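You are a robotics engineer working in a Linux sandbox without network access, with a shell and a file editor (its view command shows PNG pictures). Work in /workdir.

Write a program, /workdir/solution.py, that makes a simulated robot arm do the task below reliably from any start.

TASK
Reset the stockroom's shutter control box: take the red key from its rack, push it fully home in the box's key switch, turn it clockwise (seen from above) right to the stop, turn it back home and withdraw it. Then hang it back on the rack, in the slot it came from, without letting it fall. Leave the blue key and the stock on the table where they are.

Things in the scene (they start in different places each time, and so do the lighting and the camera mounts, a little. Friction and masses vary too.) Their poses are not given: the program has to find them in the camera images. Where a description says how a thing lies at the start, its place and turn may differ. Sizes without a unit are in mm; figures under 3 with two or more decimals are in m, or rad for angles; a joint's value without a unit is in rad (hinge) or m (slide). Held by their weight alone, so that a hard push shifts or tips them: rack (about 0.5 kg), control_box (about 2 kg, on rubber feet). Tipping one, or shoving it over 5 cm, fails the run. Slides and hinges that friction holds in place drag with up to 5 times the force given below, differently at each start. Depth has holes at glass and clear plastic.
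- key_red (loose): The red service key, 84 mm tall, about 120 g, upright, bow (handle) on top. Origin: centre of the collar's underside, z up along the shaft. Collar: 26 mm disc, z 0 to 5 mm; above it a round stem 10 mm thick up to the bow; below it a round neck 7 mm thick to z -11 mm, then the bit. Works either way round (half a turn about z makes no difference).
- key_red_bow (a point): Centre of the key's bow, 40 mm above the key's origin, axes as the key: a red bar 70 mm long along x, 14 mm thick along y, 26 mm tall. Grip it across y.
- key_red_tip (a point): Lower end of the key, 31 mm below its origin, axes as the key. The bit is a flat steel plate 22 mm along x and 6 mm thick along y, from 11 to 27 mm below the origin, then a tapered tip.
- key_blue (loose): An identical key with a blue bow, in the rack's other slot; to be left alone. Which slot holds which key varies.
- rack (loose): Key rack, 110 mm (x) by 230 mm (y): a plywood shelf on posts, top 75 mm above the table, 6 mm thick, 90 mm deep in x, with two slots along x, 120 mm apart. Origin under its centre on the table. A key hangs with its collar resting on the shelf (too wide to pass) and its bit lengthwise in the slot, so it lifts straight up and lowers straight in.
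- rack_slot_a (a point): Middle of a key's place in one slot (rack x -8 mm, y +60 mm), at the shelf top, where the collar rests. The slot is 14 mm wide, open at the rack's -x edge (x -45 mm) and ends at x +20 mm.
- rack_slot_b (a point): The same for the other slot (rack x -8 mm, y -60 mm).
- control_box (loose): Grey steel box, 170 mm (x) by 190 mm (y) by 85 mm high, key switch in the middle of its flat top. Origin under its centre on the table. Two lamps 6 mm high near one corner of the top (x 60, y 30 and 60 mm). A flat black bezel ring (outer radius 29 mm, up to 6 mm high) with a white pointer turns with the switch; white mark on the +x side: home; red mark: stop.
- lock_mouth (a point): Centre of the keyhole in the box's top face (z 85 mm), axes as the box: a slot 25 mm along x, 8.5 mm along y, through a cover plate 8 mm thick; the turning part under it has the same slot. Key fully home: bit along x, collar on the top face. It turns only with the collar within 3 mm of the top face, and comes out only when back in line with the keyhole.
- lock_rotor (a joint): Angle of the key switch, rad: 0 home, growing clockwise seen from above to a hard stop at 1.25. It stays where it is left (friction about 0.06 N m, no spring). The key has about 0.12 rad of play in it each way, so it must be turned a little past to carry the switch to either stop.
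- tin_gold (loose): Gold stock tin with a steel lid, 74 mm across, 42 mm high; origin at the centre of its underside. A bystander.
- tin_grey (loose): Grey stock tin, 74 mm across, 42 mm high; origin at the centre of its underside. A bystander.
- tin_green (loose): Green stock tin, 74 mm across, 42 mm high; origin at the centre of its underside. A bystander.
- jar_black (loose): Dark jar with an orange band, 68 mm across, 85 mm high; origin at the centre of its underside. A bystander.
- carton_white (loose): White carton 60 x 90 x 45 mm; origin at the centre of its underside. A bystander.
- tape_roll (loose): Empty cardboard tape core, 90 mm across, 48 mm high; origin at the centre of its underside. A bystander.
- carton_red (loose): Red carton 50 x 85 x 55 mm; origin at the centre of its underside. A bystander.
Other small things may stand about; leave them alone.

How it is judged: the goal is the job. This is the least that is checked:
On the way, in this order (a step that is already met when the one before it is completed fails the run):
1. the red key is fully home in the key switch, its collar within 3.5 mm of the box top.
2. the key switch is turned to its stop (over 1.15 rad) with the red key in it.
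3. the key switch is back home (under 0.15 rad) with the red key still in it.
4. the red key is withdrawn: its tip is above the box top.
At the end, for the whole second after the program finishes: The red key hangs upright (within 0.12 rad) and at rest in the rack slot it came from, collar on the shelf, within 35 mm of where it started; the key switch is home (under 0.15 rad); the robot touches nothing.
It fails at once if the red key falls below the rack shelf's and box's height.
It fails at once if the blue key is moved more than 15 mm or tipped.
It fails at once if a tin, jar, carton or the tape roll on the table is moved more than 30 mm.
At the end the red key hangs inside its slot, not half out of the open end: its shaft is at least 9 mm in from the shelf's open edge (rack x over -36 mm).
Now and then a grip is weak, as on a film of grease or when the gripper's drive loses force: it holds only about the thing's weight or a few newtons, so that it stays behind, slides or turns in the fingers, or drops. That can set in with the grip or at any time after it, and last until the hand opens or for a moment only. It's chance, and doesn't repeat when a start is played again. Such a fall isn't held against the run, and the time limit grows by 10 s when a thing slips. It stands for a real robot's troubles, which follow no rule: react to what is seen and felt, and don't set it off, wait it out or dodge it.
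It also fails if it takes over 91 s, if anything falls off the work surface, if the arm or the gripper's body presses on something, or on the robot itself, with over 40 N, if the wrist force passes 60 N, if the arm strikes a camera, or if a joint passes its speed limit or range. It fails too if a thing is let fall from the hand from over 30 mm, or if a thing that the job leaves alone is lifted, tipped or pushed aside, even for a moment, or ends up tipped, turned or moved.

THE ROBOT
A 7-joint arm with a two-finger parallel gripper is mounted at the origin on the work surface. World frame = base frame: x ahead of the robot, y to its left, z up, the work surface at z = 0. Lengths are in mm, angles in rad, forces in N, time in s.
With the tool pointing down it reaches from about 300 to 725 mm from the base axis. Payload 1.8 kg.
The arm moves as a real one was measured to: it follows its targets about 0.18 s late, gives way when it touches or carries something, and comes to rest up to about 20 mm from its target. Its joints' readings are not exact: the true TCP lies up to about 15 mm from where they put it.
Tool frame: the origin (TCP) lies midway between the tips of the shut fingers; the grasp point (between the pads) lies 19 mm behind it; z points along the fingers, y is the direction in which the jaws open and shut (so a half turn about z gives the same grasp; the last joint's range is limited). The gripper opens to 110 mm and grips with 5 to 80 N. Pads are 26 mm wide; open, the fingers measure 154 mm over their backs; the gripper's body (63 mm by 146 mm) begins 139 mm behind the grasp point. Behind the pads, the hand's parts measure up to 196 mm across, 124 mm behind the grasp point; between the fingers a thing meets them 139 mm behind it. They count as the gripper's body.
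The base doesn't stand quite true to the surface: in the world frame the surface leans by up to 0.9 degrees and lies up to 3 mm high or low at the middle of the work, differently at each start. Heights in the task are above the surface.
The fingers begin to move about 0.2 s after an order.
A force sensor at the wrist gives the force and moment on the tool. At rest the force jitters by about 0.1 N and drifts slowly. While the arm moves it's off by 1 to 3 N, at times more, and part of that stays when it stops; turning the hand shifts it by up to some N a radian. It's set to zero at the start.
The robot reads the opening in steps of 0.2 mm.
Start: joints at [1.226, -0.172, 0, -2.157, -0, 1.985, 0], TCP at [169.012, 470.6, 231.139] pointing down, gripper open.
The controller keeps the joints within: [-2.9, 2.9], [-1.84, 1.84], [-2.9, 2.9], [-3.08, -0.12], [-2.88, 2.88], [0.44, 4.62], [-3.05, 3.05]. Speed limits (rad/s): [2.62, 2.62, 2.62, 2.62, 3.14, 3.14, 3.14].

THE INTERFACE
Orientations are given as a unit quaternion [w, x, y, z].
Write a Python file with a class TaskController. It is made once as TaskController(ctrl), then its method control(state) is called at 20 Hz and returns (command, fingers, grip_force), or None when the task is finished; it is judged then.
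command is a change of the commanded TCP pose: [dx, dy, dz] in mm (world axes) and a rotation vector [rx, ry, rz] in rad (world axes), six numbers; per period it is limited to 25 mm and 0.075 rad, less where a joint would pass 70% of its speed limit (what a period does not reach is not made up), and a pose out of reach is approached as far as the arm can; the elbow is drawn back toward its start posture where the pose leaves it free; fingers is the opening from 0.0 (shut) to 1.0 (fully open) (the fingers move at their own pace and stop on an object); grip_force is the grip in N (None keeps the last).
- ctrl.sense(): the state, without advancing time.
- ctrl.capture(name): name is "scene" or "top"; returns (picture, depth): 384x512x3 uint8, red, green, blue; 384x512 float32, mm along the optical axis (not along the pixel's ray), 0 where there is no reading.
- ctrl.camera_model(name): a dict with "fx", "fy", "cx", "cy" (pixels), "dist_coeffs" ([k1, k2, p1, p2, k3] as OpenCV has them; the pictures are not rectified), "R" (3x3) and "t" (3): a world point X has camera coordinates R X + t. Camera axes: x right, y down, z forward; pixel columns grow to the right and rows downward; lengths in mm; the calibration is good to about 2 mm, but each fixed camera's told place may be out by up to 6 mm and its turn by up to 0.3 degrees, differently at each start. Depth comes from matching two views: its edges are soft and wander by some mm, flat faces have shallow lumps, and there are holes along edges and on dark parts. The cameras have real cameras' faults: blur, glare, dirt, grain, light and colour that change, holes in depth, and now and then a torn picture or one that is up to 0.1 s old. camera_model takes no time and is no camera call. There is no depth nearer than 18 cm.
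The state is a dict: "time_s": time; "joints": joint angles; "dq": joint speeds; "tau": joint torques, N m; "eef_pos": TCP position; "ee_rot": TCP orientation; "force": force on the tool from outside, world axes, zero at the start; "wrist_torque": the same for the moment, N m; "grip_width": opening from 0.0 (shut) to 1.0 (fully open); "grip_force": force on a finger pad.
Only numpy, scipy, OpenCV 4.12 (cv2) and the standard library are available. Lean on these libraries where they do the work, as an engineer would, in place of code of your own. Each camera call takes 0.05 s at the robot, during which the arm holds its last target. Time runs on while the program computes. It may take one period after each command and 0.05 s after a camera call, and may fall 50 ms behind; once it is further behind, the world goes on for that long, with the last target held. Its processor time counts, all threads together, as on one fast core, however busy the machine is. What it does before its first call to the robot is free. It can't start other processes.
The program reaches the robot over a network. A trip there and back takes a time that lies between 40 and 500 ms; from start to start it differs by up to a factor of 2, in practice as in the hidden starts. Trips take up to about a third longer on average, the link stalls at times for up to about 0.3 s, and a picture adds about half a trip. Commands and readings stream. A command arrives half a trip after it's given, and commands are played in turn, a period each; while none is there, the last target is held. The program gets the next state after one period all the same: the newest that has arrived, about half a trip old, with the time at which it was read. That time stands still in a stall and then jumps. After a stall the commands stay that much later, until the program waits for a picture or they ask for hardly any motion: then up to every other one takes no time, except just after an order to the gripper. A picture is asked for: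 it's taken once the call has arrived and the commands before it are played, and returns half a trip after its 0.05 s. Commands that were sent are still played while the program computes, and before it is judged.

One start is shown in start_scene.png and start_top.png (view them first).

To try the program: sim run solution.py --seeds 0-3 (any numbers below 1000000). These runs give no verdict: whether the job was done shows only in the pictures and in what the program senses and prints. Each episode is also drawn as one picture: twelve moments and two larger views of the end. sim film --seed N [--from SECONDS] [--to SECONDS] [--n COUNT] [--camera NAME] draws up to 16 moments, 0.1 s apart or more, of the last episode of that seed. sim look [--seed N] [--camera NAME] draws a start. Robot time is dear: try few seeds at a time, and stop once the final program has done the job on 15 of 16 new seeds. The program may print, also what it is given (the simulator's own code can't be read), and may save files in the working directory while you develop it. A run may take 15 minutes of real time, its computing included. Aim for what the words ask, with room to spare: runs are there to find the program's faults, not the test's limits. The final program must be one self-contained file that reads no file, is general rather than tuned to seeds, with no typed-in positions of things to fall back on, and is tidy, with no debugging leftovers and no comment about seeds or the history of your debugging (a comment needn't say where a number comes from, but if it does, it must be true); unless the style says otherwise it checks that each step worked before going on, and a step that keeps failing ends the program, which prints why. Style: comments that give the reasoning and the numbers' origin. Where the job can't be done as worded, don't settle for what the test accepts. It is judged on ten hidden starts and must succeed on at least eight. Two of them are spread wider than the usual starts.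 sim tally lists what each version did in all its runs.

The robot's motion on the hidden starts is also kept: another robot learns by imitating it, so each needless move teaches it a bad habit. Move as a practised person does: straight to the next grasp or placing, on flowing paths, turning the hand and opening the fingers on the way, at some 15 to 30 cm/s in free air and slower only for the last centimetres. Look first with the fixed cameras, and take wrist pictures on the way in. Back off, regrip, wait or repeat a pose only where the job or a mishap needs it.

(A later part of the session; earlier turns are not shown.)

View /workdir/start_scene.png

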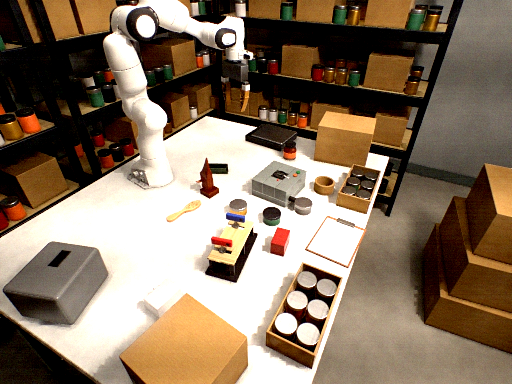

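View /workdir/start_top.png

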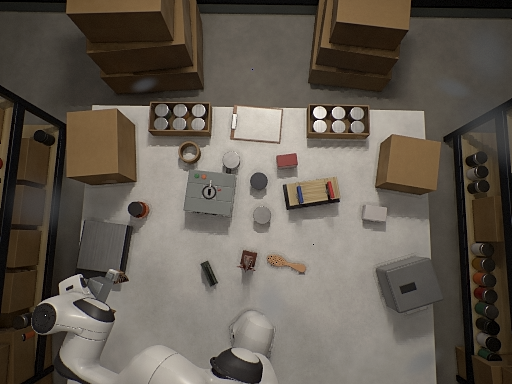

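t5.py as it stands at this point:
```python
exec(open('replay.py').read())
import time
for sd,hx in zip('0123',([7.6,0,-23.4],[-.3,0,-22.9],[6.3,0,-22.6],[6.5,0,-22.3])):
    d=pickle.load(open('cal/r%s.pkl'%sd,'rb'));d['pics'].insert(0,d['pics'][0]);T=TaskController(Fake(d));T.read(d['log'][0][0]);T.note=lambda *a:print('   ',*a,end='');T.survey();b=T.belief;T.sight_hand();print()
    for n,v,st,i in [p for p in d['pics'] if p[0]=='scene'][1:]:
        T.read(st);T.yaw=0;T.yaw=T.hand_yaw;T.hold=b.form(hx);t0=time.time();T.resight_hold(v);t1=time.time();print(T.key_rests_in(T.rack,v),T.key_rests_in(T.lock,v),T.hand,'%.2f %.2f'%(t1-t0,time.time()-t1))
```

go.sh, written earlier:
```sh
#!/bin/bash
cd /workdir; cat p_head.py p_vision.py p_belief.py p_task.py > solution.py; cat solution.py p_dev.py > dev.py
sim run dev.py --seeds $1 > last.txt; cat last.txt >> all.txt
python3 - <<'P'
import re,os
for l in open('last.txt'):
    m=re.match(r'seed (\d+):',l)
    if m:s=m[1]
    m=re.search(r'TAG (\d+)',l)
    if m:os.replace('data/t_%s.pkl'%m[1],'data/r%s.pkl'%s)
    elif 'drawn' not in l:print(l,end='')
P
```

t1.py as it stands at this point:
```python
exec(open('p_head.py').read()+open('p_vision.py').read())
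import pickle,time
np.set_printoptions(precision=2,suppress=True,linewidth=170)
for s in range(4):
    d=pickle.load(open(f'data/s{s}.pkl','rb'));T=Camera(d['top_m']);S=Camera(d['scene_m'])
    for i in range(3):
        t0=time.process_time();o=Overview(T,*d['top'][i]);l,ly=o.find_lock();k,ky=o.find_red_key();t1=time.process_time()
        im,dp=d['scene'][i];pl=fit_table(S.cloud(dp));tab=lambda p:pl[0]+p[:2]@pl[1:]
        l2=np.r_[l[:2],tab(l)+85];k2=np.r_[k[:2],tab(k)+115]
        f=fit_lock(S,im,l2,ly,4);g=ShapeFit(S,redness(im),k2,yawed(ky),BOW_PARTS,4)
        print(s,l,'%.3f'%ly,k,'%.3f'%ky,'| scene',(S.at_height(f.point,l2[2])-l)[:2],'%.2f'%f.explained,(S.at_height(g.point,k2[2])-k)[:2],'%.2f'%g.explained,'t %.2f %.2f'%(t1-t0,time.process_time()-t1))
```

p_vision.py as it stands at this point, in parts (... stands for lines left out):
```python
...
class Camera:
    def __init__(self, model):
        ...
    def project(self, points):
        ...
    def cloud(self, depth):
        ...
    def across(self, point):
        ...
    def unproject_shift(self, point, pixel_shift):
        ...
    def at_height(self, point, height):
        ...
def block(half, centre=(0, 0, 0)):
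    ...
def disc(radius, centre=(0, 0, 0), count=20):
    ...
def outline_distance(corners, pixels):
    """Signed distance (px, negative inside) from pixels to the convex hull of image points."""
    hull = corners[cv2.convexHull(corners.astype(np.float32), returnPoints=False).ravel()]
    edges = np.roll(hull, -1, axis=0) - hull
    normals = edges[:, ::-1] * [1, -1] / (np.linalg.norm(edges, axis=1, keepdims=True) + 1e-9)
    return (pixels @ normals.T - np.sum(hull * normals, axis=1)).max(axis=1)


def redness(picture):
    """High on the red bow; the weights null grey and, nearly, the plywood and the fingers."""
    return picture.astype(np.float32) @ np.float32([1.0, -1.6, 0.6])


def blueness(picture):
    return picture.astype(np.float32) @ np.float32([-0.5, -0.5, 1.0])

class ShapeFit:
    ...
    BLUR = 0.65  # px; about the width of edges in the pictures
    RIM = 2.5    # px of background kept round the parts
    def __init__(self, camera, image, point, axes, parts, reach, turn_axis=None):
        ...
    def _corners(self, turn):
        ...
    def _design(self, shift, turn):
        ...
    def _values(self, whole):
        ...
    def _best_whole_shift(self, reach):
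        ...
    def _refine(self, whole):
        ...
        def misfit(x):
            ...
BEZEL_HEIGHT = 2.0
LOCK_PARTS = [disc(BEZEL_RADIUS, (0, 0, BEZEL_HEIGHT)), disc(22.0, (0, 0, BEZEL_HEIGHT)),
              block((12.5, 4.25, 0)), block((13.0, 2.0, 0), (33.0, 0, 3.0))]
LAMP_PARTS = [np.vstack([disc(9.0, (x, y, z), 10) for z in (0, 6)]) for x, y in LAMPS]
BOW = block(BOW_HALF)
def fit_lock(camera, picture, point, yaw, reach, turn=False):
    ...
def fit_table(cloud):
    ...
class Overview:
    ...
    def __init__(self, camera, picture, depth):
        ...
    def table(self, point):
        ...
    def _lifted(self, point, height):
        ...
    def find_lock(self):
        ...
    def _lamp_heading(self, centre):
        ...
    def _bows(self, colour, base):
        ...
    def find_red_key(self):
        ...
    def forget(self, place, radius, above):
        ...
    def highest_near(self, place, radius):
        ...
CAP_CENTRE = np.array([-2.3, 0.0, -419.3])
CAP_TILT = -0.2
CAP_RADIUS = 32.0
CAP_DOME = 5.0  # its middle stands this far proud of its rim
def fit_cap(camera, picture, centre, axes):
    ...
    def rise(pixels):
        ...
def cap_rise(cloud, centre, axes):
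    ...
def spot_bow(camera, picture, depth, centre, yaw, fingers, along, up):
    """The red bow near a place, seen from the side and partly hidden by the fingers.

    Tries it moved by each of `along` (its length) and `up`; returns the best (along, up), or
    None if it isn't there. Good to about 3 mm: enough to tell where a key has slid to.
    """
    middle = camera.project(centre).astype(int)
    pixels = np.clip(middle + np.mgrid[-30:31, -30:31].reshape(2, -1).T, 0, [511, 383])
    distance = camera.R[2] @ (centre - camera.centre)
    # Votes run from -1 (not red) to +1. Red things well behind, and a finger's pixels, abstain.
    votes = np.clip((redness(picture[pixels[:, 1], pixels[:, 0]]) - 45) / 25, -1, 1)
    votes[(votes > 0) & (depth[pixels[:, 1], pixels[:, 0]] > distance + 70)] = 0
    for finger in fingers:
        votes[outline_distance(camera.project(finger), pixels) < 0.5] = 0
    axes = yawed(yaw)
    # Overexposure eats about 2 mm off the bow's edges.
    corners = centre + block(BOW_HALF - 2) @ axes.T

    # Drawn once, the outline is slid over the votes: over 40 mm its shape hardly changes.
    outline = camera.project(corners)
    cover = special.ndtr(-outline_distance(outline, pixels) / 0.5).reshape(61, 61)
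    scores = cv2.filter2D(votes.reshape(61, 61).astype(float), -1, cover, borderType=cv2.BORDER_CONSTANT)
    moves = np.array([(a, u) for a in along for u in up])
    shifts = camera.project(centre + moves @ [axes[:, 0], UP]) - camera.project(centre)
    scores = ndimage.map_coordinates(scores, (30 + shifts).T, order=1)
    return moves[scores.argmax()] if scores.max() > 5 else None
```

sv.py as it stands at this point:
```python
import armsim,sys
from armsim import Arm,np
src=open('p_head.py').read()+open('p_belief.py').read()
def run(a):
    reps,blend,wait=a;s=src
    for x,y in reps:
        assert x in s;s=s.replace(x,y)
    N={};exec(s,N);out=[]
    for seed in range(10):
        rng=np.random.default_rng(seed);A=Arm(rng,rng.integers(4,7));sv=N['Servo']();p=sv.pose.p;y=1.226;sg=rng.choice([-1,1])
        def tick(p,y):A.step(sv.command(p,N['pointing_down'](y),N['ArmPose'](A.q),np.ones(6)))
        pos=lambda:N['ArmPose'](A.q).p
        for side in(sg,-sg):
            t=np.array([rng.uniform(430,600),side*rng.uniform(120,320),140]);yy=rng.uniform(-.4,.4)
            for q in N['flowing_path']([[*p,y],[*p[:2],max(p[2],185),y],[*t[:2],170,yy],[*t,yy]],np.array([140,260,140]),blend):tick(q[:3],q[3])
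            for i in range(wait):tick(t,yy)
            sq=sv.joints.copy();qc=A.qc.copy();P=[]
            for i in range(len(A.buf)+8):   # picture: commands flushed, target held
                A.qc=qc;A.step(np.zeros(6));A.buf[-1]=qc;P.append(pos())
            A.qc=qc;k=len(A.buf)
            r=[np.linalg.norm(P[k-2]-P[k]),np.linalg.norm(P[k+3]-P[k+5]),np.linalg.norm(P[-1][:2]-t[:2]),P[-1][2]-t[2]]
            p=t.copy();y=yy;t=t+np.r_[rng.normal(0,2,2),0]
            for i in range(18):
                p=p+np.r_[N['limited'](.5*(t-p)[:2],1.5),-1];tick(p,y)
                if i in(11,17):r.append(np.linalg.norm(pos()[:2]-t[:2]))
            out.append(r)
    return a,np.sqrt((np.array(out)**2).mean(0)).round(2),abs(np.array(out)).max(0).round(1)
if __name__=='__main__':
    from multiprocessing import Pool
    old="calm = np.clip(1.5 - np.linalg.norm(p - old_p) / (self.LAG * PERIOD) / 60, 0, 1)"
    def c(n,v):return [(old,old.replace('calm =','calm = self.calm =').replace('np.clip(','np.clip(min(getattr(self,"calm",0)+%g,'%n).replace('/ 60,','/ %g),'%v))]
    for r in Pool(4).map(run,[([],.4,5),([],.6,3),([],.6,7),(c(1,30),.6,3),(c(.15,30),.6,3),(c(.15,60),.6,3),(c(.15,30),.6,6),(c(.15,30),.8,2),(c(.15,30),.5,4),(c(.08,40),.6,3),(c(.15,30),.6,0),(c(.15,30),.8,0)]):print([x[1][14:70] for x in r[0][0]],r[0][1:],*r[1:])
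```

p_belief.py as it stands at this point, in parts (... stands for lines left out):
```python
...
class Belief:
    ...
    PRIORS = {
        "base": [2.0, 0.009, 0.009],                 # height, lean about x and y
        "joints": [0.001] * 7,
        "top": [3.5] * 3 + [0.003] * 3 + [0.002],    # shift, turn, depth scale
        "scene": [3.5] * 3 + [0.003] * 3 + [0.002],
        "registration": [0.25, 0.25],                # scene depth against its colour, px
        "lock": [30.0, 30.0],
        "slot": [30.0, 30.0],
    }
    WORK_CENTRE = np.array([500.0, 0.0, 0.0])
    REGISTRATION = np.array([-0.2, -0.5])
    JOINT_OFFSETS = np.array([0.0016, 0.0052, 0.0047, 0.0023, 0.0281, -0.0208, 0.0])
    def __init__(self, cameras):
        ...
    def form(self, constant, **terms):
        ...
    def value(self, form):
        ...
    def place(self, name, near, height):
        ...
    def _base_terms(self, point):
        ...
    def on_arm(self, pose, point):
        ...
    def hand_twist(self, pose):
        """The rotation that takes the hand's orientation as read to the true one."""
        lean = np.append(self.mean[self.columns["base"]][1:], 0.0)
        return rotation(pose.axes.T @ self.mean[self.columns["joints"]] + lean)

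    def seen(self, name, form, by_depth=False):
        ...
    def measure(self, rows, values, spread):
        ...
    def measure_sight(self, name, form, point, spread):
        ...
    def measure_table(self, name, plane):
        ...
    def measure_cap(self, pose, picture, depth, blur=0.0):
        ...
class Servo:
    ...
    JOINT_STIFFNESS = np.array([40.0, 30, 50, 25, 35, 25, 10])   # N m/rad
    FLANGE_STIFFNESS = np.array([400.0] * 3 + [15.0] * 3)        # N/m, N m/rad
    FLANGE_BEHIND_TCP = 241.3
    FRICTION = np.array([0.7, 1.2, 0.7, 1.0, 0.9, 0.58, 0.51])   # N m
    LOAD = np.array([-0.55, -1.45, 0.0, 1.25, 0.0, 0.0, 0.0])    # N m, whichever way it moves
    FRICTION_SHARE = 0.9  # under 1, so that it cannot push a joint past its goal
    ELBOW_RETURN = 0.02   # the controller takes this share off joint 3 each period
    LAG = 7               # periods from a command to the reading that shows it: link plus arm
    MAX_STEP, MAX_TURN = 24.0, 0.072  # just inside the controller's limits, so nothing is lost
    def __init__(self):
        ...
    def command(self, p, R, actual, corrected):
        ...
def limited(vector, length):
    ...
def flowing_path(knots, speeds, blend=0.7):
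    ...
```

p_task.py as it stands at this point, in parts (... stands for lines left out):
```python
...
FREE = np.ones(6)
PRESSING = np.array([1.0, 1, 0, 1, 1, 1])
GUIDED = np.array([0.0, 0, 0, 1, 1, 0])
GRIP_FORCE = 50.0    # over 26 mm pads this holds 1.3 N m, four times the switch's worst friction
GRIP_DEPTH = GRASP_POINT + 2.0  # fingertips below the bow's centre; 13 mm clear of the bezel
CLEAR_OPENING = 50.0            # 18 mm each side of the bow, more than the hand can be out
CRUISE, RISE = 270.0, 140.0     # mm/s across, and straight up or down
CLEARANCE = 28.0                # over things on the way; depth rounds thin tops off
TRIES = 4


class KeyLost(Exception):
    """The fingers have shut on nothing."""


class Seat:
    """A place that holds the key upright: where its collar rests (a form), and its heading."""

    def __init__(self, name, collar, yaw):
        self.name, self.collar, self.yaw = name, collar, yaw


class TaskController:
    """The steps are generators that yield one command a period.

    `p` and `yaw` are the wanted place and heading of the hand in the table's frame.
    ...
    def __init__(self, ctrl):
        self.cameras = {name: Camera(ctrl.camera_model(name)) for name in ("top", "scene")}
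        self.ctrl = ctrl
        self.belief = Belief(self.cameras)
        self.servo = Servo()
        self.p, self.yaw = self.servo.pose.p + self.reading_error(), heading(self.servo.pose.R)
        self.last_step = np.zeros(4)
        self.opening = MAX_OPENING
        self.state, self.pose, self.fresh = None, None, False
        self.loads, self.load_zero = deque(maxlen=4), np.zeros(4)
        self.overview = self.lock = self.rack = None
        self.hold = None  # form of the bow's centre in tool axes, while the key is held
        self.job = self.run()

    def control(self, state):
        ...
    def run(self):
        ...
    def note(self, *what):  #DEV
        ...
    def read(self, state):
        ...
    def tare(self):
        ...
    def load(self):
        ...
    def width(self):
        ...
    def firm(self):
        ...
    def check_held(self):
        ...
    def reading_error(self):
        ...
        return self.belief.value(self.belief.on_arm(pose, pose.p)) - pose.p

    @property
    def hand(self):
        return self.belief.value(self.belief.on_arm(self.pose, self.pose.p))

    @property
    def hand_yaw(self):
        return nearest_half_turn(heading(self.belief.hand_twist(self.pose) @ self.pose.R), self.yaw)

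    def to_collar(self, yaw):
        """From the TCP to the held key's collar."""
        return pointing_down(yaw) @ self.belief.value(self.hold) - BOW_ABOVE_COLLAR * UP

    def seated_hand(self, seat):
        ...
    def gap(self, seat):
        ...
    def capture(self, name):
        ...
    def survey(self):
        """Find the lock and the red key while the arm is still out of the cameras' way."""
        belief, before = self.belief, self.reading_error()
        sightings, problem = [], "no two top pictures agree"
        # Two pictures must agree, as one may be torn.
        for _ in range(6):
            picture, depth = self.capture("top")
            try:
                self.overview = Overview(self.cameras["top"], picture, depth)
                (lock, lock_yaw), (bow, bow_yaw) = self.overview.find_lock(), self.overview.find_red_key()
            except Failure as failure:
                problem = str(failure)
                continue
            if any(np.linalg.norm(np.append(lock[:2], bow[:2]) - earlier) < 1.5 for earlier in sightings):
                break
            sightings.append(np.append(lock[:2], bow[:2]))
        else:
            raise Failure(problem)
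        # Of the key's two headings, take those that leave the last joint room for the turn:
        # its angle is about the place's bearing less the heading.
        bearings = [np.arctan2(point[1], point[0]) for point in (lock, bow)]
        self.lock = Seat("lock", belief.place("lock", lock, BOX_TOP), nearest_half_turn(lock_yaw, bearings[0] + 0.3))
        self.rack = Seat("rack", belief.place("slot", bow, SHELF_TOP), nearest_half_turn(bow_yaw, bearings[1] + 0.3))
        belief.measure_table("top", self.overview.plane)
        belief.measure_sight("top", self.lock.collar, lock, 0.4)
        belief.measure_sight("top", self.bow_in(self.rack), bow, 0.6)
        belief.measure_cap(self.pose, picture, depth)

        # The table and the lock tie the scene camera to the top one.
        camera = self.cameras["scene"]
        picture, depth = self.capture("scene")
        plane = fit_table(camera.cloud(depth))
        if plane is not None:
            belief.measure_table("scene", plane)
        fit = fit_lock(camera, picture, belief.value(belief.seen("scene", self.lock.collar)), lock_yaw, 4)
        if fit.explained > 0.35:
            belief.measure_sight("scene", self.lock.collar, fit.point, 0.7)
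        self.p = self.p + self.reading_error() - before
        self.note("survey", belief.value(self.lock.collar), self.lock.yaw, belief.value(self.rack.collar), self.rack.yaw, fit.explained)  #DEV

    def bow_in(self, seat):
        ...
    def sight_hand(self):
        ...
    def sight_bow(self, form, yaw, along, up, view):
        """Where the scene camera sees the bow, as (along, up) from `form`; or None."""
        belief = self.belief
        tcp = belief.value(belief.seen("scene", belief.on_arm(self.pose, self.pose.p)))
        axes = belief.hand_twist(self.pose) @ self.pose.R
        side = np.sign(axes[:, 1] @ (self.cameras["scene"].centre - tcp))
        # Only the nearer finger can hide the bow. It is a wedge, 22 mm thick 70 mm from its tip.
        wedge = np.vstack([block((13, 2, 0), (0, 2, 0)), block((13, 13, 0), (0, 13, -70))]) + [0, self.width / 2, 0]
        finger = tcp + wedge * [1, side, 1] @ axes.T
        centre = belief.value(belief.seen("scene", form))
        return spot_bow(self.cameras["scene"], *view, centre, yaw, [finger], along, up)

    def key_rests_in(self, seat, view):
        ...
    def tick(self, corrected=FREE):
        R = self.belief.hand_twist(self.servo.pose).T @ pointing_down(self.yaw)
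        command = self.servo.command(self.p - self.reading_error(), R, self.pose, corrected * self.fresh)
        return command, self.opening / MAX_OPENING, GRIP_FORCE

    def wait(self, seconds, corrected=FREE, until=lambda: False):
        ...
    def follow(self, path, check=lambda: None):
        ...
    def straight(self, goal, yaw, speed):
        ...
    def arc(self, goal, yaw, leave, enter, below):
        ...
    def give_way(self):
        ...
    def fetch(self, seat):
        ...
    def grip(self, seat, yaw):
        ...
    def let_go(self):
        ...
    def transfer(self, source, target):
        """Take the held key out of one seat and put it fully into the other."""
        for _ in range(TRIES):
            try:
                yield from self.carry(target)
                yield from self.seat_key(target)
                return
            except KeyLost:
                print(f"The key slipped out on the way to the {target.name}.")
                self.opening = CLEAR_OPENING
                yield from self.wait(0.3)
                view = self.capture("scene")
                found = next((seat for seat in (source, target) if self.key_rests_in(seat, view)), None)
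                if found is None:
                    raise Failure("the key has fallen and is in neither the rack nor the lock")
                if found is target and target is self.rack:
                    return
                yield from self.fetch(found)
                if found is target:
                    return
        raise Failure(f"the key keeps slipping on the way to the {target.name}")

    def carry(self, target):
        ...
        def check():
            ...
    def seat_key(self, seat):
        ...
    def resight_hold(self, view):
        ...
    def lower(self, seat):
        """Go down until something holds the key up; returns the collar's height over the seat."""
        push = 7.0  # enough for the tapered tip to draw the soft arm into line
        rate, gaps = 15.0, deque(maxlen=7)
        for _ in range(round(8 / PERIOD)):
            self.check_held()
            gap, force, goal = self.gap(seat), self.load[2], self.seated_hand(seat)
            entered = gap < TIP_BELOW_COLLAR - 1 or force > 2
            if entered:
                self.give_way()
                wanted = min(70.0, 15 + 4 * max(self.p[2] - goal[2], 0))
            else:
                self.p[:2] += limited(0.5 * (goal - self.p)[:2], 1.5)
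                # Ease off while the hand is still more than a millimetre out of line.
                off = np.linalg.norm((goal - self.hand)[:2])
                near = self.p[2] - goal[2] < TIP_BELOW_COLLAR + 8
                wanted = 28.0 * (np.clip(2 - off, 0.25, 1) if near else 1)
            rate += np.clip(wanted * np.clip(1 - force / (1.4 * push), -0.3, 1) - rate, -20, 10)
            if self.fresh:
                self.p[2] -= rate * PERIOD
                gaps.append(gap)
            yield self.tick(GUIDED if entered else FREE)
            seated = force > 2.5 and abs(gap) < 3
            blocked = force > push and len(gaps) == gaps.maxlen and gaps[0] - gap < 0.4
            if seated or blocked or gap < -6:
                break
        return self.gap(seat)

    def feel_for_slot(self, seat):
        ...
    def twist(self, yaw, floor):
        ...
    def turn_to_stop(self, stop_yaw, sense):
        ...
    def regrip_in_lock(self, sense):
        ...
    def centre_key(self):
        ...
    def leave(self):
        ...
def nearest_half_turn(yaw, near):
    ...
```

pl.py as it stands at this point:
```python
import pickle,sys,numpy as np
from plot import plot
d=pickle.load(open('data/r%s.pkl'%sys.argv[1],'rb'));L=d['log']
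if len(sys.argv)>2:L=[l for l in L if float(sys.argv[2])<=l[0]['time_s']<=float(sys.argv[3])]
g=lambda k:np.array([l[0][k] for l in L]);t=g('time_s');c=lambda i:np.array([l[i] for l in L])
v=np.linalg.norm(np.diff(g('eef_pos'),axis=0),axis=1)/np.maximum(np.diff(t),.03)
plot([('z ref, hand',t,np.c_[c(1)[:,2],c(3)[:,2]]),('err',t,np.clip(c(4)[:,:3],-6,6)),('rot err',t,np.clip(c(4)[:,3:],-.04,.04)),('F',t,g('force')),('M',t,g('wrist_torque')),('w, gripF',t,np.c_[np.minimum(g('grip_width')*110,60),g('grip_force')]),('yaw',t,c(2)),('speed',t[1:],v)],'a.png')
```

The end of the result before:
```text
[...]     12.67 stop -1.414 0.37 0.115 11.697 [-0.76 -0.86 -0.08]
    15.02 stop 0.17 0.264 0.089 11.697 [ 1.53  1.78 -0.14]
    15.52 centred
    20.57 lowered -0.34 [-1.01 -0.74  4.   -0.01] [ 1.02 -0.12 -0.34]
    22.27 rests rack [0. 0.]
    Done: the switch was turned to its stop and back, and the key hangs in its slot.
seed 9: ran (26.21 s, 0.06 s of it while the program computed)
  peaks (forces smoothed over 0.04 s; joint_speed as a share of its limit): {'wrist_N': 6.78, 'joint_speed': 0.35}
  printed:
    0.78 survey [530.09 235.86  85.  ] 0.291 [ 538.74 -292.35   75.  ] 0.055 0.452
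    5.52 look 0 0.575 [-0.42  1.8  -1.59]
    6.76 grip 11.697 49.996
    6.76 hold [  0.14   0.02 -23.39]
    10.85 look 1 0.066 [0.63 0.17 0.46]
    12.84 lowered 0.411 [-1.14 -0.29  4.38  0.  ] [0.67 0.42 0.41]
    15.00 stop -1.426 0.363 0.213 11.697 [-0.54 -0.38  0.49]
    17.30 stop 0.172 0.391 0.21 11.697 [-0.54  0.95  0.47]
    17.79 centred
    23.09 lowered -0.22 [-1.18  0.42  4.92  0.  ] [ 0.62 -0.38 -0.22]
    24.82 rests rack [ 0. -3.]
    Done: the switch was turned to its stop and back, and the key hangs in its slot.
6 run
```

```bash
cd /workdir; python3 pl.py 4; ls -t pics | head -8
```

View /workdir/a.png

```text
film_20_9.png
film_20_8.png
film_20_7.png
film_20_6.png
film_20_5.png
film_20_4.png
film_14_3.png
film_14_2.png
```

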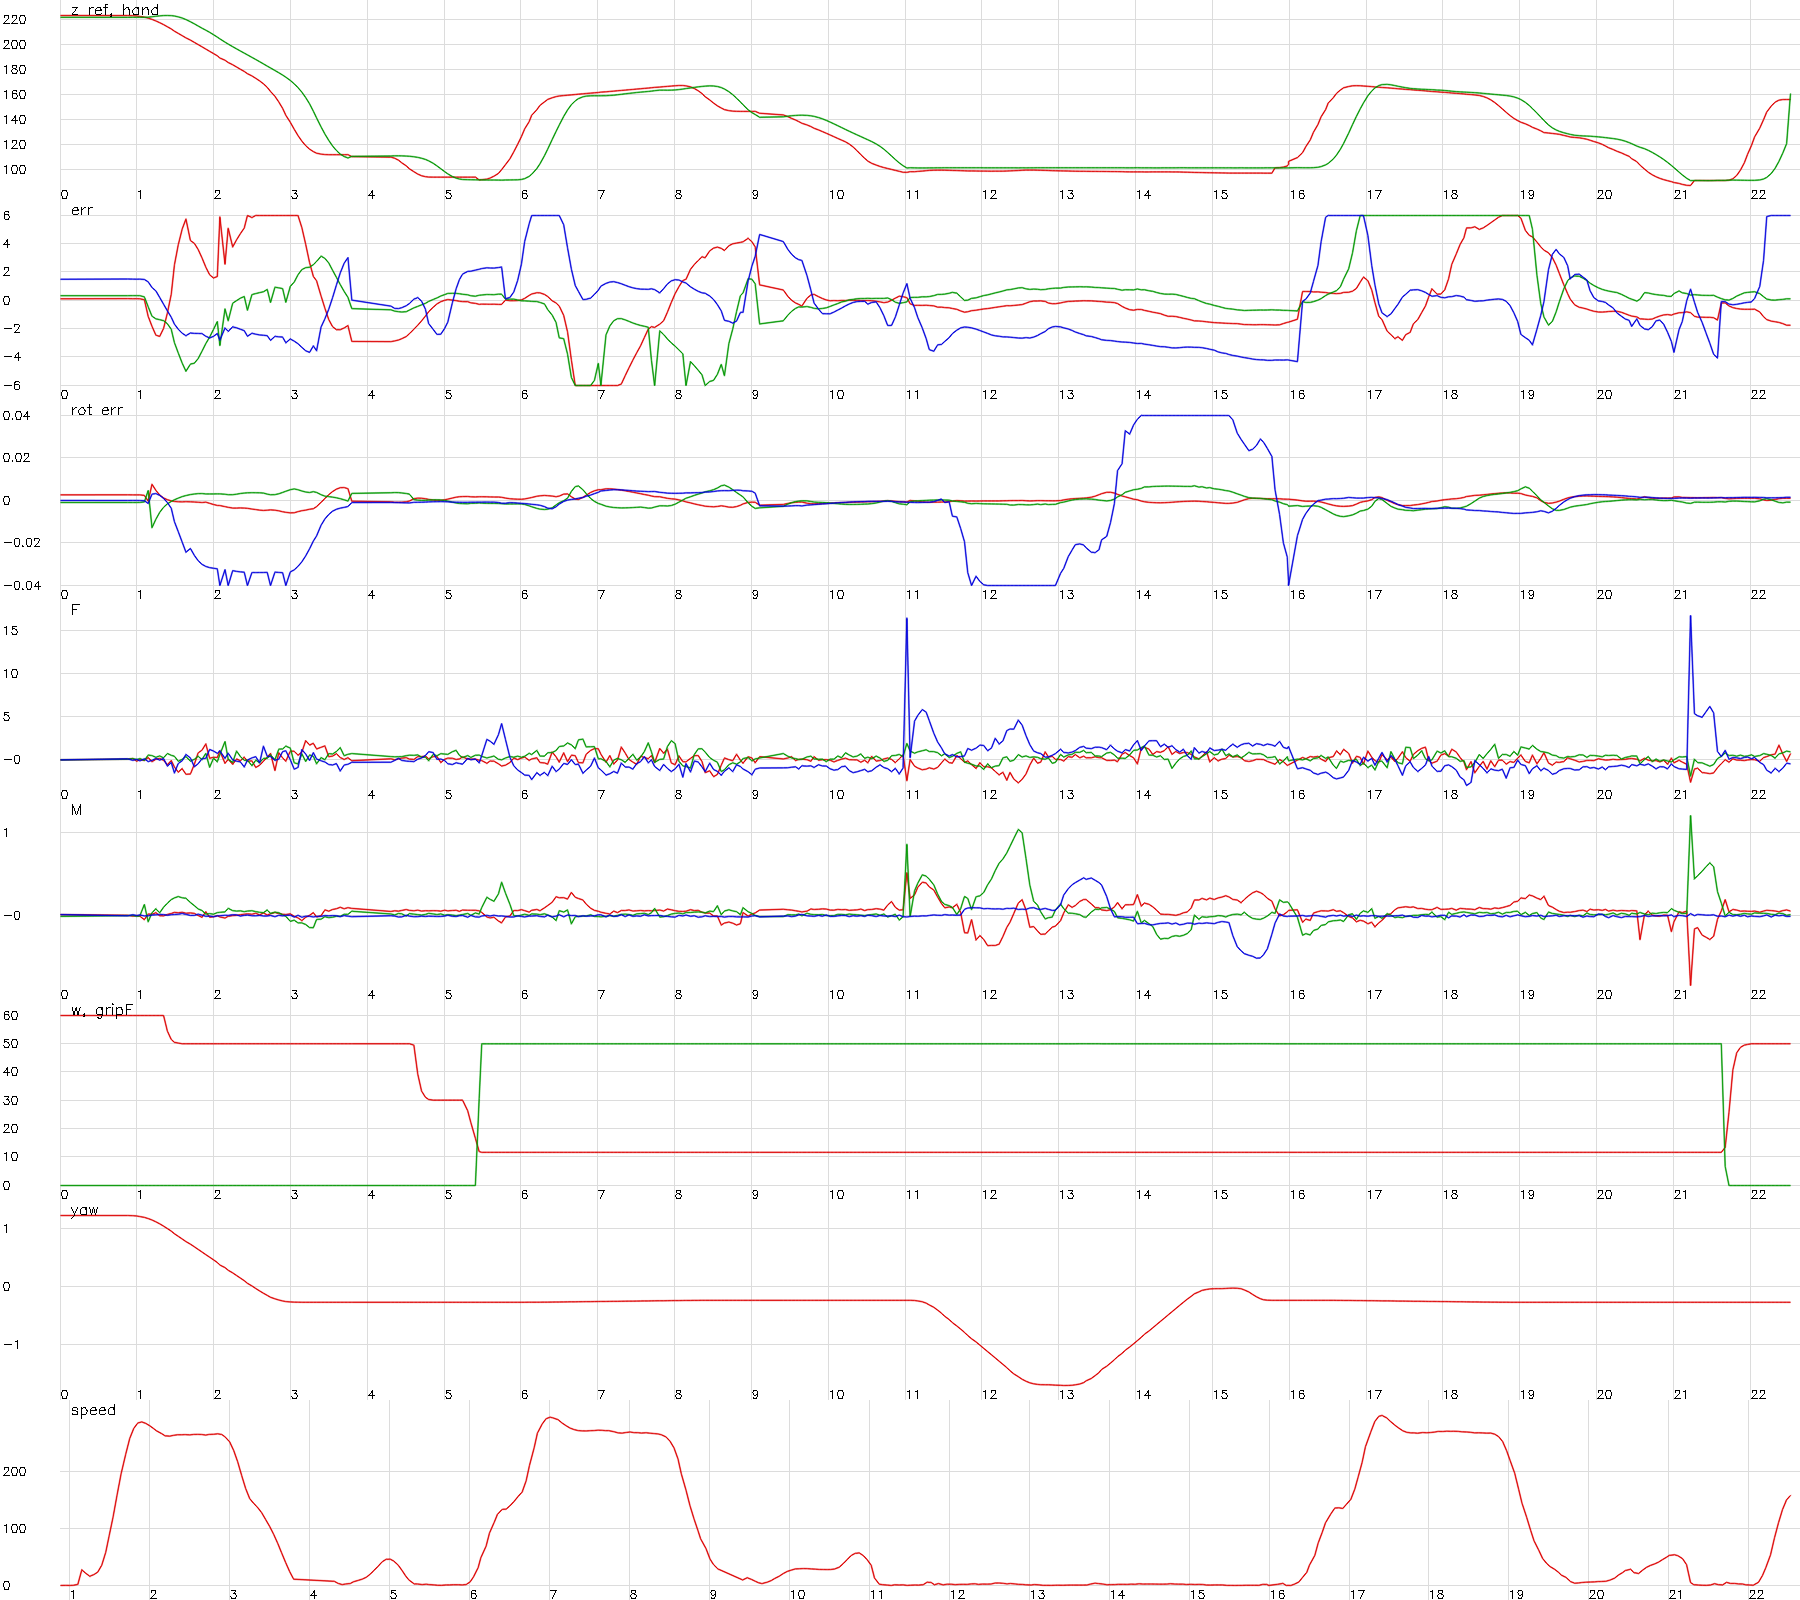

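```bash
cd /workdir; python3 - <<'E'
def rep(fn,*prs):
    s=open(fn).read()
    for a,b in prs:
        assert a in s,a;s=s.replace(a,b)
    open(fn,'w').write(s)
rep('p_vision.py',('''def redness(picture):
    """High on the red bow; the weights null grey and, nearly, the plywood and the fingers."""
    return picture.astype(np.float32) @ np.float32([1.0, -1.6, 0.6])''','''def redness(picture, against_yellow=0.6):
    """High on the red bow and 0 on grey. 0.6 also nulls the plywood; 1.2 puts orange down too."""
    return picture.astype(np.float32) @ np.float32([1.0, -1.0 - against_yellow, against_yellow])'''),
("pixels[:, 0]]) - 45)","pixels[:, 0]], 1.2) - 45)"))
rep('p_belief.py',('''        return rotation(pose.axes.T @ self.mean[self.columns["joints"]] + lean)''','''        return pose.axes.T @ self.mean[self.columns["joints"]] + lean'''),("The rotation that takes","The rotation vector that takes"))
rep('p_task.py',
("        self.last_step = np.zeros(4)\n","        self.twist_used = np.zeros(3)\n"),
("deque(maxlen=4), np.zeros(4)","deque(maxlen=8), np.zeros(4)"),
("nearest_half_turn(heading(self.belief.hand_twist(self.pose) @ self.pose.R), self.yaw)","nearest_half_turn(heading(self.hand_axes), self.yaw)"),
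("""    @property
    def hand_yaw""","""    @property
    def hand_axes(self):
        return rotation(self.belief.hand_twist(self.pose)) @ self.pose.R

    @property
    def hand_yaw"""),
("        axes = belief.hand_twist(self.pose) @ self.pose.R\n","        axes = self.hand_axes\n"),
("        R = self.belief.hand_twist(self.servo.pose).T @ pointing_down(self.yaw)\n","""        # The hand starts 2 degrees off plumb; that is taken out on the way, not in a jerk.
        self.twist_used += limited(self.belief.hand_twist(self.servo.pose) - self.twist_used, 0.002)
        R = rotation(-self.twist_used) @ pointing_down(self.yaw)
"""),
('''    """A place that holds the key upright: where its collar rests (a form), and its heading."""

    def __init__(self, name, collar, yaw):
        self.name, self.collar, self.yaw = name, collar, yaw''','''    """A place that holds the key upright: where its collar rests (a form), its heading, and
    the room its slot leaves on each side of the bit."""

    def __init__(self, name, collar, yaw, room):
        self.name, self.collar, self.yaw, self.room = name, collar, yaw, room'''),
("""BOX_TOP), nearest_half_turn(lock_yaw, bearings[0] + 0.3))""","""BOX_TOP),
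                         nearest_half_turn(lock_yaw, bearings[0] + 0.3), room=1.25)"""),
("""SHELF_TOP), nearest_half_turn(bow_yaw, bearings[1] + 0.3))""","""SHELF_TOP),
                         nearest_half_turn(bow_yaw, bearings[1] + 0.3), room=4.0)"""),
("wanted = min(70.0, 15 + 4 * max(self.p[2] - goal[2], 0))","# Brisk in the slot, but the collar lands at 14 mm/s.\n                wanted = np.clip(4 * (self.p[2] - goal[2]), 14, 70)"),
("""                # Ease off while the hand is still more than a millimetre out of line.
                off = np.linalg.norm((goal - self.hand)[:2])
""","""                # Just over the slot, ease off while the hand is further out than the slot allows.
                off = np.linalg.norm(self.servo.error[:2]) / seat.room
"""),
("np.clip(2 - off, 0.25, 1)","np.clip(1.8 - off, 0.25, 1)"),
("""            try:
                yield from self.carry(target)""","""            if not self.firm:
                print(f"The grip has gone weak in the {source.name}; taking a new one.")
                yield from self.let_go()
                yield from self.grip(source, source.yaw)
            try:
                yield from self.carry(target)"""),
)
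E
cat p_head.py p_vision.py p_belief.py p_task.py > full.py; python3 t5.py | cut -c1-75 | tail -17; ./go.sh 10-15
```

```text
    survey [ 556.22 -165.54   85.  ] -0.30818530227002805 [564.42 151.64  7
    resight [ -4. -22.]    rests rack [0. 0.]    rests lock NoneTrue False 
    resight [0. 6.]    rests rack [0. 6.]    rests lock NoneTrue False [558
    resight [2. 6.]    rests rack None    rests lock NoneFalse False [557.0
    resight [0. 4.]    rests rack None    rests lock NoneFalse False [ 553.
    resight [0. 4.]    rests rack None    rests lock [ 9. 39.]False False [
    resight [2. 6.]    rests rack None    rests lock [-3.  3.]False True [ 
    resight [-10.   2.]    rests rack None    rests lock NoneFalse False [ 
    resight None    rests rack [3. 6.]    rests lock NoneTrue False [558.45
    survey [501.92 203.09  85.  ] -0.2341146942501502 [ 425.17 -108.83   75
    resight [ -6. -26.]    rests rack [0. 0.]    rests lock NoneTrue False 
    resight [0. 0.]    rests rack [3. 6.]    rests lock NoneTrue False [ 41
    resight [0. 0.]    rests rack None    rests lock NoneFalse False [ 418.
    resight [16.  6.]    rests rack None    rests lock [ 6. 39.]False False
    resight [6. 2.]    rests rack None    rests lock [6. 3.]False True [494
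    resight [-16.  -2.]    rests rack None    rests lock NoneFalse False [5
    resight None    rests rack [0. 6.]    rests lock NoneTrue False [ 418.6
seed 10: ran (24.5 s, 0.12 s of it while the program computed)
  peaks (forces smoothed over 0.04 s; joint_speed as a share of its limit): {'wrist_N': 7.02, 'joint_speed': 0.35}
  printed:
    0.68 survey [ 513.93 -332.77   85.  ] 0.243 [539.43 229.97  75.  ] -0.2 0.535
    4.00 look 0 0.119 [-0.34  0.2  -1.31]
    5.20 grip 11.697 49.999
    5.20 hold [ -0.19  -0.36 -22.08]
    9.12 look 0 0.16 [-0.91  0.19 -0.7 ]
    11.07 lowered 1.329 [-0.87  1.75  4.02  0.  ] [0.2  0.29 1.33]
    13.37 stop -1.433 0.368 0.227 11.697 [-0.83 -0.92  1.34]
    15.72 stop 0.166 0.381 0.222 11.697 [-0.08  1.66  1.33]
    16.22 centred
    21.47 lowered -0.174 [-1.07 -1.16  4.7  -0.01] [ 1.12 -0.4  -0.17]
    23.14 rests rack [0. 6.]
    Done: the switch was turned to its stop and back, and the key hangs in its slot.
seed 11: ran (23.72 s, 0.06 s of it while the program computed)
  peaks (forces smoothed over 0.04 s; joint_speed as a share of its limit): {'wrist_N': 4.3, 'joint_speed': 0.35}
  printed:
    0.57 survey [ 445.79 -260.07   85.  ] -0.256 [352.57 276.28  75.  ] -0.251 0.715
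    3.42 look 0 0.026 [-0.81  0.18  2.27]
    4.67 grip 11.946 30.809
    4.67 hold [ -0.38  -0.91 -21.1 ]
    8.62 look 1 0.24 [ 0.01  0.07 -0.56]
    10.72 lowered 0.271 [-0.3   0.83  3.27 -0.  ] [0.27 0.58 0.27]
    12.78 stop -1.425 0.315 0.149 11.697 [-0.18  0.79  0.26]
    15.03 stop 0.165 0.341 0.146 11.697 [0.54 1.38 0.24]
    15.52 centred
    20.77 lowered 0.007 [ 0.09 -0.58  2.11 -0.  ] [ 0.94 -0.53  0.01]
    22.37 rests rack [0. 0.]
    Done: the switch was turned to its stop and back, and the key hangs in its slot.
seed 12: ran (24.64 s, 0.23 s of it while the program computed)
  peaks (forces smoothed over 0.04 s; joint_speed as a share of its limit): {'wrist_N': 4.39, 'joint_speed': 0.34}
  printed:
    0.86 survey [610.48 185.03  85.  ] -0.276 [ 513.23 -142.3    75.  ] -0.268 0.809
    5.15 look 0 0.037 [-1.16 -0.71 -0.44]
    6.40 grip 11.697 49.999
    6.40 hold [  0.51  -0.3  -22.79]
    9.67 look 1 0.123 [0.29 0.17 0.14]
    11.97 lowered -0.203 [-1.06 -0.02  3.38 -0.  ] [ 0.74 -0.32 -0.2 ]
    14.28 stop -1.429 0.448 0.307 11.697 [-2.52 -3.83 -0.07]
    16.82 stop 0.183 0.453 0.309 11.697 [-0.36 -0.34 -0.05]
    17.38 centred
    21.68 lowered -0.017 [-1.61  1.21  6.17  0.01] [-0.56  0.2  -0.02]
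    23.28 rests rack [0. 0.]
    Done: the switch was turned to its stop and back, and the key hangs in its slot.
seed 13: ran (26.15 s, 0.07 s of it while the program computed)
  peaks (forces smoothed over 0.04 s; joint_speed as a share of its limit): {'wrist_N': 5.59, 'joint_speed': 0.35}
  printed:
    0.82 survey [527.39 237.7   85.  ] -0.35 [ 468.68 -260.91   75.  ] -0.231 0.636
    5.36 look 0 0.096 [ 0.91 -0.28  1.25]
    6.64 grip 11.697 49.999
    6.64 hold [  0.51   0.04 -21.6 ]
    10.42 look 0 0.124 [-0.2   0.08 -0.38]
    12.53 lowered 0.412 [-1.12 -1.26  5.74 -0.  ] [ 0.69 -1.1   0.41]
    14.72 stop -1.426 0.361 0.207 11.697 [-2.61 -3.66  0.5 ]
    17.03 stop 0.167 0.343 0.199 11.697 [-0.57 -1.43  0.42]
    17.53 centred
    22.82 lowered 0.005 [0.06 1.25 2.44 0.01] [ 0.28 -0.11  0.  ]
    24.77 rests rack [0. 0.]
    Done: the switch was turned to its stop and back, and the key hangs in its slot.
seed 14: ran (25.25 s, 0.06 s of it while the program computed)
  peaks (forces smoothed over 0.04 s; joint_speed as a share of its limit): {'wrist_N': 6.08, 'joint_speed': 0.34}
  printed:
    0.68 survey [625.84 171.02  85.  ] 0.157 [ 456.36 -290.64   75.  ] 0.241 0.678
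    5.22 look 0 0.126 [1.53 0.2  0.92]
    6.47 grip 11.697 49.999
    6.47 hold [  0.53   0.4  -21.65]
    10.35 look 1 0.084 [-0.47 -0.17 -0.13]
    12.60 lowered -0.101 [-0.54 -0.32  3.38 -0.  ] [ 0.93  0.03 -0.1 ]
    14.64 stop -1.42 0.254 0.116 11.697 [-0.73 -2.16 -0.05]
    16.80 stop 0.154 0.253 0.101 11.697 [-0.79  0.11 -0.06]
    17.30 centred
    22.40 lowered -0.038 [-0.89  0.85  3.51  0.01] [-0.45  0.21 -0.04]
    23.89 rests rack [0. 0.]
    Done: the switch was turned to its stop and back, and the key hangs in its slot.
seed 15: ran (24.07 s, 0.1 s of it while the program computed)
  peaks (forces smoothed over 0.04 s; joint_speed as a share of its limit): {'wrist_N': 5.92, 'joint_speed': 0.35}
  printed:
    0.63 survey [ 457.26 -372.17   85.  ] -0.114 [444.58 281.89  75.  ] -0.249 0.798
    3.48 look 0 0.116 [0.34 1.72 0.1 ]
    4.74 grip 11.697 50.0
    4.74 hold [ -0.37  -0.6  -21.36]
    9.13 look 0 0.446 [-0.45  0.43 -0.13]
    11.09 lowered 2.684 [-1.08  2.01  4.35  0.02] [ 0.88 -0.3   2.68]
    13.04 stop -1.413 0.264 0.106 11.697 [0.21 0.87 2.75]
    15.18 stop 0.163 0.242 0.105 11.697 [0.29 0.68 2.7 ]
    15.69 centred
    21.29 lowered -0.098 [-0.15 -1.1   3.42 -0.01] [ 0.94 -0.63 -0.1 ]
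    22.73 rests rack [6. 3.]
    Done: the switch was turned to its stop and back, and the key hangs in its slot.
6 run
```

```bash
cd /workdir; python3 pl.py 15 7.5 17; cat > t6.py <<'E'
exec(open('replay.py').read())
for sd in sys.argv[1:]:
    d=pickle.load(open('data/r%s.pkl'%sd,'rb'));T=TaskController(Fake(d));T.read(d['log'][0][0]);b=T.belief;om=b.measure;out=[]
    def meas(rows,values,spread):
        r=values-np.atleast_2d(rows)@b.mean;ok=om(rows,values,spread);out.append('%s/%.1f%s'%(r.round(1),spread,'' if ok else ' REJ'));return ok
    b.measure=meas;T.survey();print(sd,*out);out.clear()
    for k in range(2):T.sight_hand();print('    ',*out);out.clear()
E
python3 t6.py 5 9 10 11 12 14 15
```

View /workdir/a.png

```text
5 [-5.2]/0.6 [5.4]/0.6 [-1.5]/0.6 [0.]/0.6 [ 0.9 -0.3]/0.4 [ 0.3 -0.2]/0.6 [ 0.9 -2.2]/0.5 [0.6]/0.7 [-3.5]/0.6 [-0.4]/0.6 [-0.6]/0.6 [-0.2]/0.6 [-1.6 -2.2]/0.7
     [-0.2  2.5]/0.6 [-1.]/0.9
     [0.5 0.4]/1.8 [1.2]/2.0 [0.1 0.2]/0.6 [0.5]/0.9
9 [5.7]/0.6 [-0.5]/0.6 [-3.2]/0.6 [-0.3]/0.6 [-0.5 -0.7]/0.4 [ 0.  -0.3]/0.6 [-2.1 -9.3]/0.5 [0.3]/0.7 [-1.5]/0.6 [2.6]/0.6 [1.2]/0.6 [0.7]/0.6 [-4.1 -3.8]/0.7
     [-1.9 -0.4]/1.0 [3.1]/1.3
     [-0.3 -0. ]/1.4 [-1.]/1.6 [-0.1 -0.4]/0.5 [-0.6]/0.8
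10 [-1.]/0.6 [5.5]/0.6 [-3.3]/0.6 [-0.2]/0.6 [ 0.6 -0.7]/0.4 [ 0.3 -0.3]/0.6 [ 1.3 -2.9]/0.5 [-0.9]/0.7 [2.6]/0.6 [-0.6]/0.6 [1.7]/0.6 [0.4]/0.6 [ 5.3 -2.9]/0.7
     [-0.1 -0.2]/0.6 [2.1]/0.8
     [0.2 1.4]/0.6 [1.1]/0.9
11 [1.6]/0.6 [-2.7]/0.6 [0.2]/0.6 [-0.1]/0.6 [-0.4  0. ]/0.4 [-0.2  0. ]/0.6 [-1.1  6.4]/0.5 [-1.1]/0.7 [-2.4]/0.6 [-0.3]/0.6 [0.2]/0.6 [0.1]/0.6 [-6.7  2. ]/0.7
     [-0.1  1. ]/0.5 [-3.4]/0.7
     [ 0.1 -0.4]/1.6 [1.3]/1.8 [ 0.3 -0. ]/0.7 [0.5]/0.9
12 [-1.1]/0.6 [-2.7]/0.6 [3.8]/0.6 [0.3]/0.6 [-0.2  0.8]/0.4 [-0.1  0.4]/0.6 [-2.5 -1.1]/0.5 [1.4]/0.7 [-5.3]/0.6 [-3.5]/0.6 [1.4]/0.6 [0.]/0.6 [3.  0.2]/0.7
     [0.7 1.5]/0.5 [0.5]/0.7
     [-0.4  0.4]/1.8 [0.]/2.1 [-0.3 -0.3]/0.6 [-0.3]/0.8
14 [1.1]/0.6 [-3.1]/0.6 [1.4]/0.6 [0.]/0.6 [-0.4  0.3]/0.4 [-0.2  0.1]/0.6 [-5.6  3.3]/0.5 [1.7]/0.7 [-1.6]/0.6 [3.2]/0.6 [0.5]/0.6 [0.6]/0.6 [-4.8 -3. ]/0.7
     [-0.  -2.1]/0.6 [-1.2]/0.8
     [0.2 0.8]/1.8 [1.4]/2.0 [0.2 0.3]/0.5 [-0.2]/0.8
15 [-3.]/0.6 [7.4]/0.6 [-1.1]/0.6 [0.1]/0.6 [ 0.9 -0.2]/0.4 [ 0.4 -0.1]/0.6 [-1.  -0.2]/0.5 [-2.2]/0.7 [-9.1]/0.6 [4.]/0.6 [1.]/0.6 [0.9]/0.6 [-5.6 -2.3]/0.7
     [-1.2  0.4]/0.6 [0.3]/0.8
     [-0.5  0.8]/0.9 [0.2]/1.1
```

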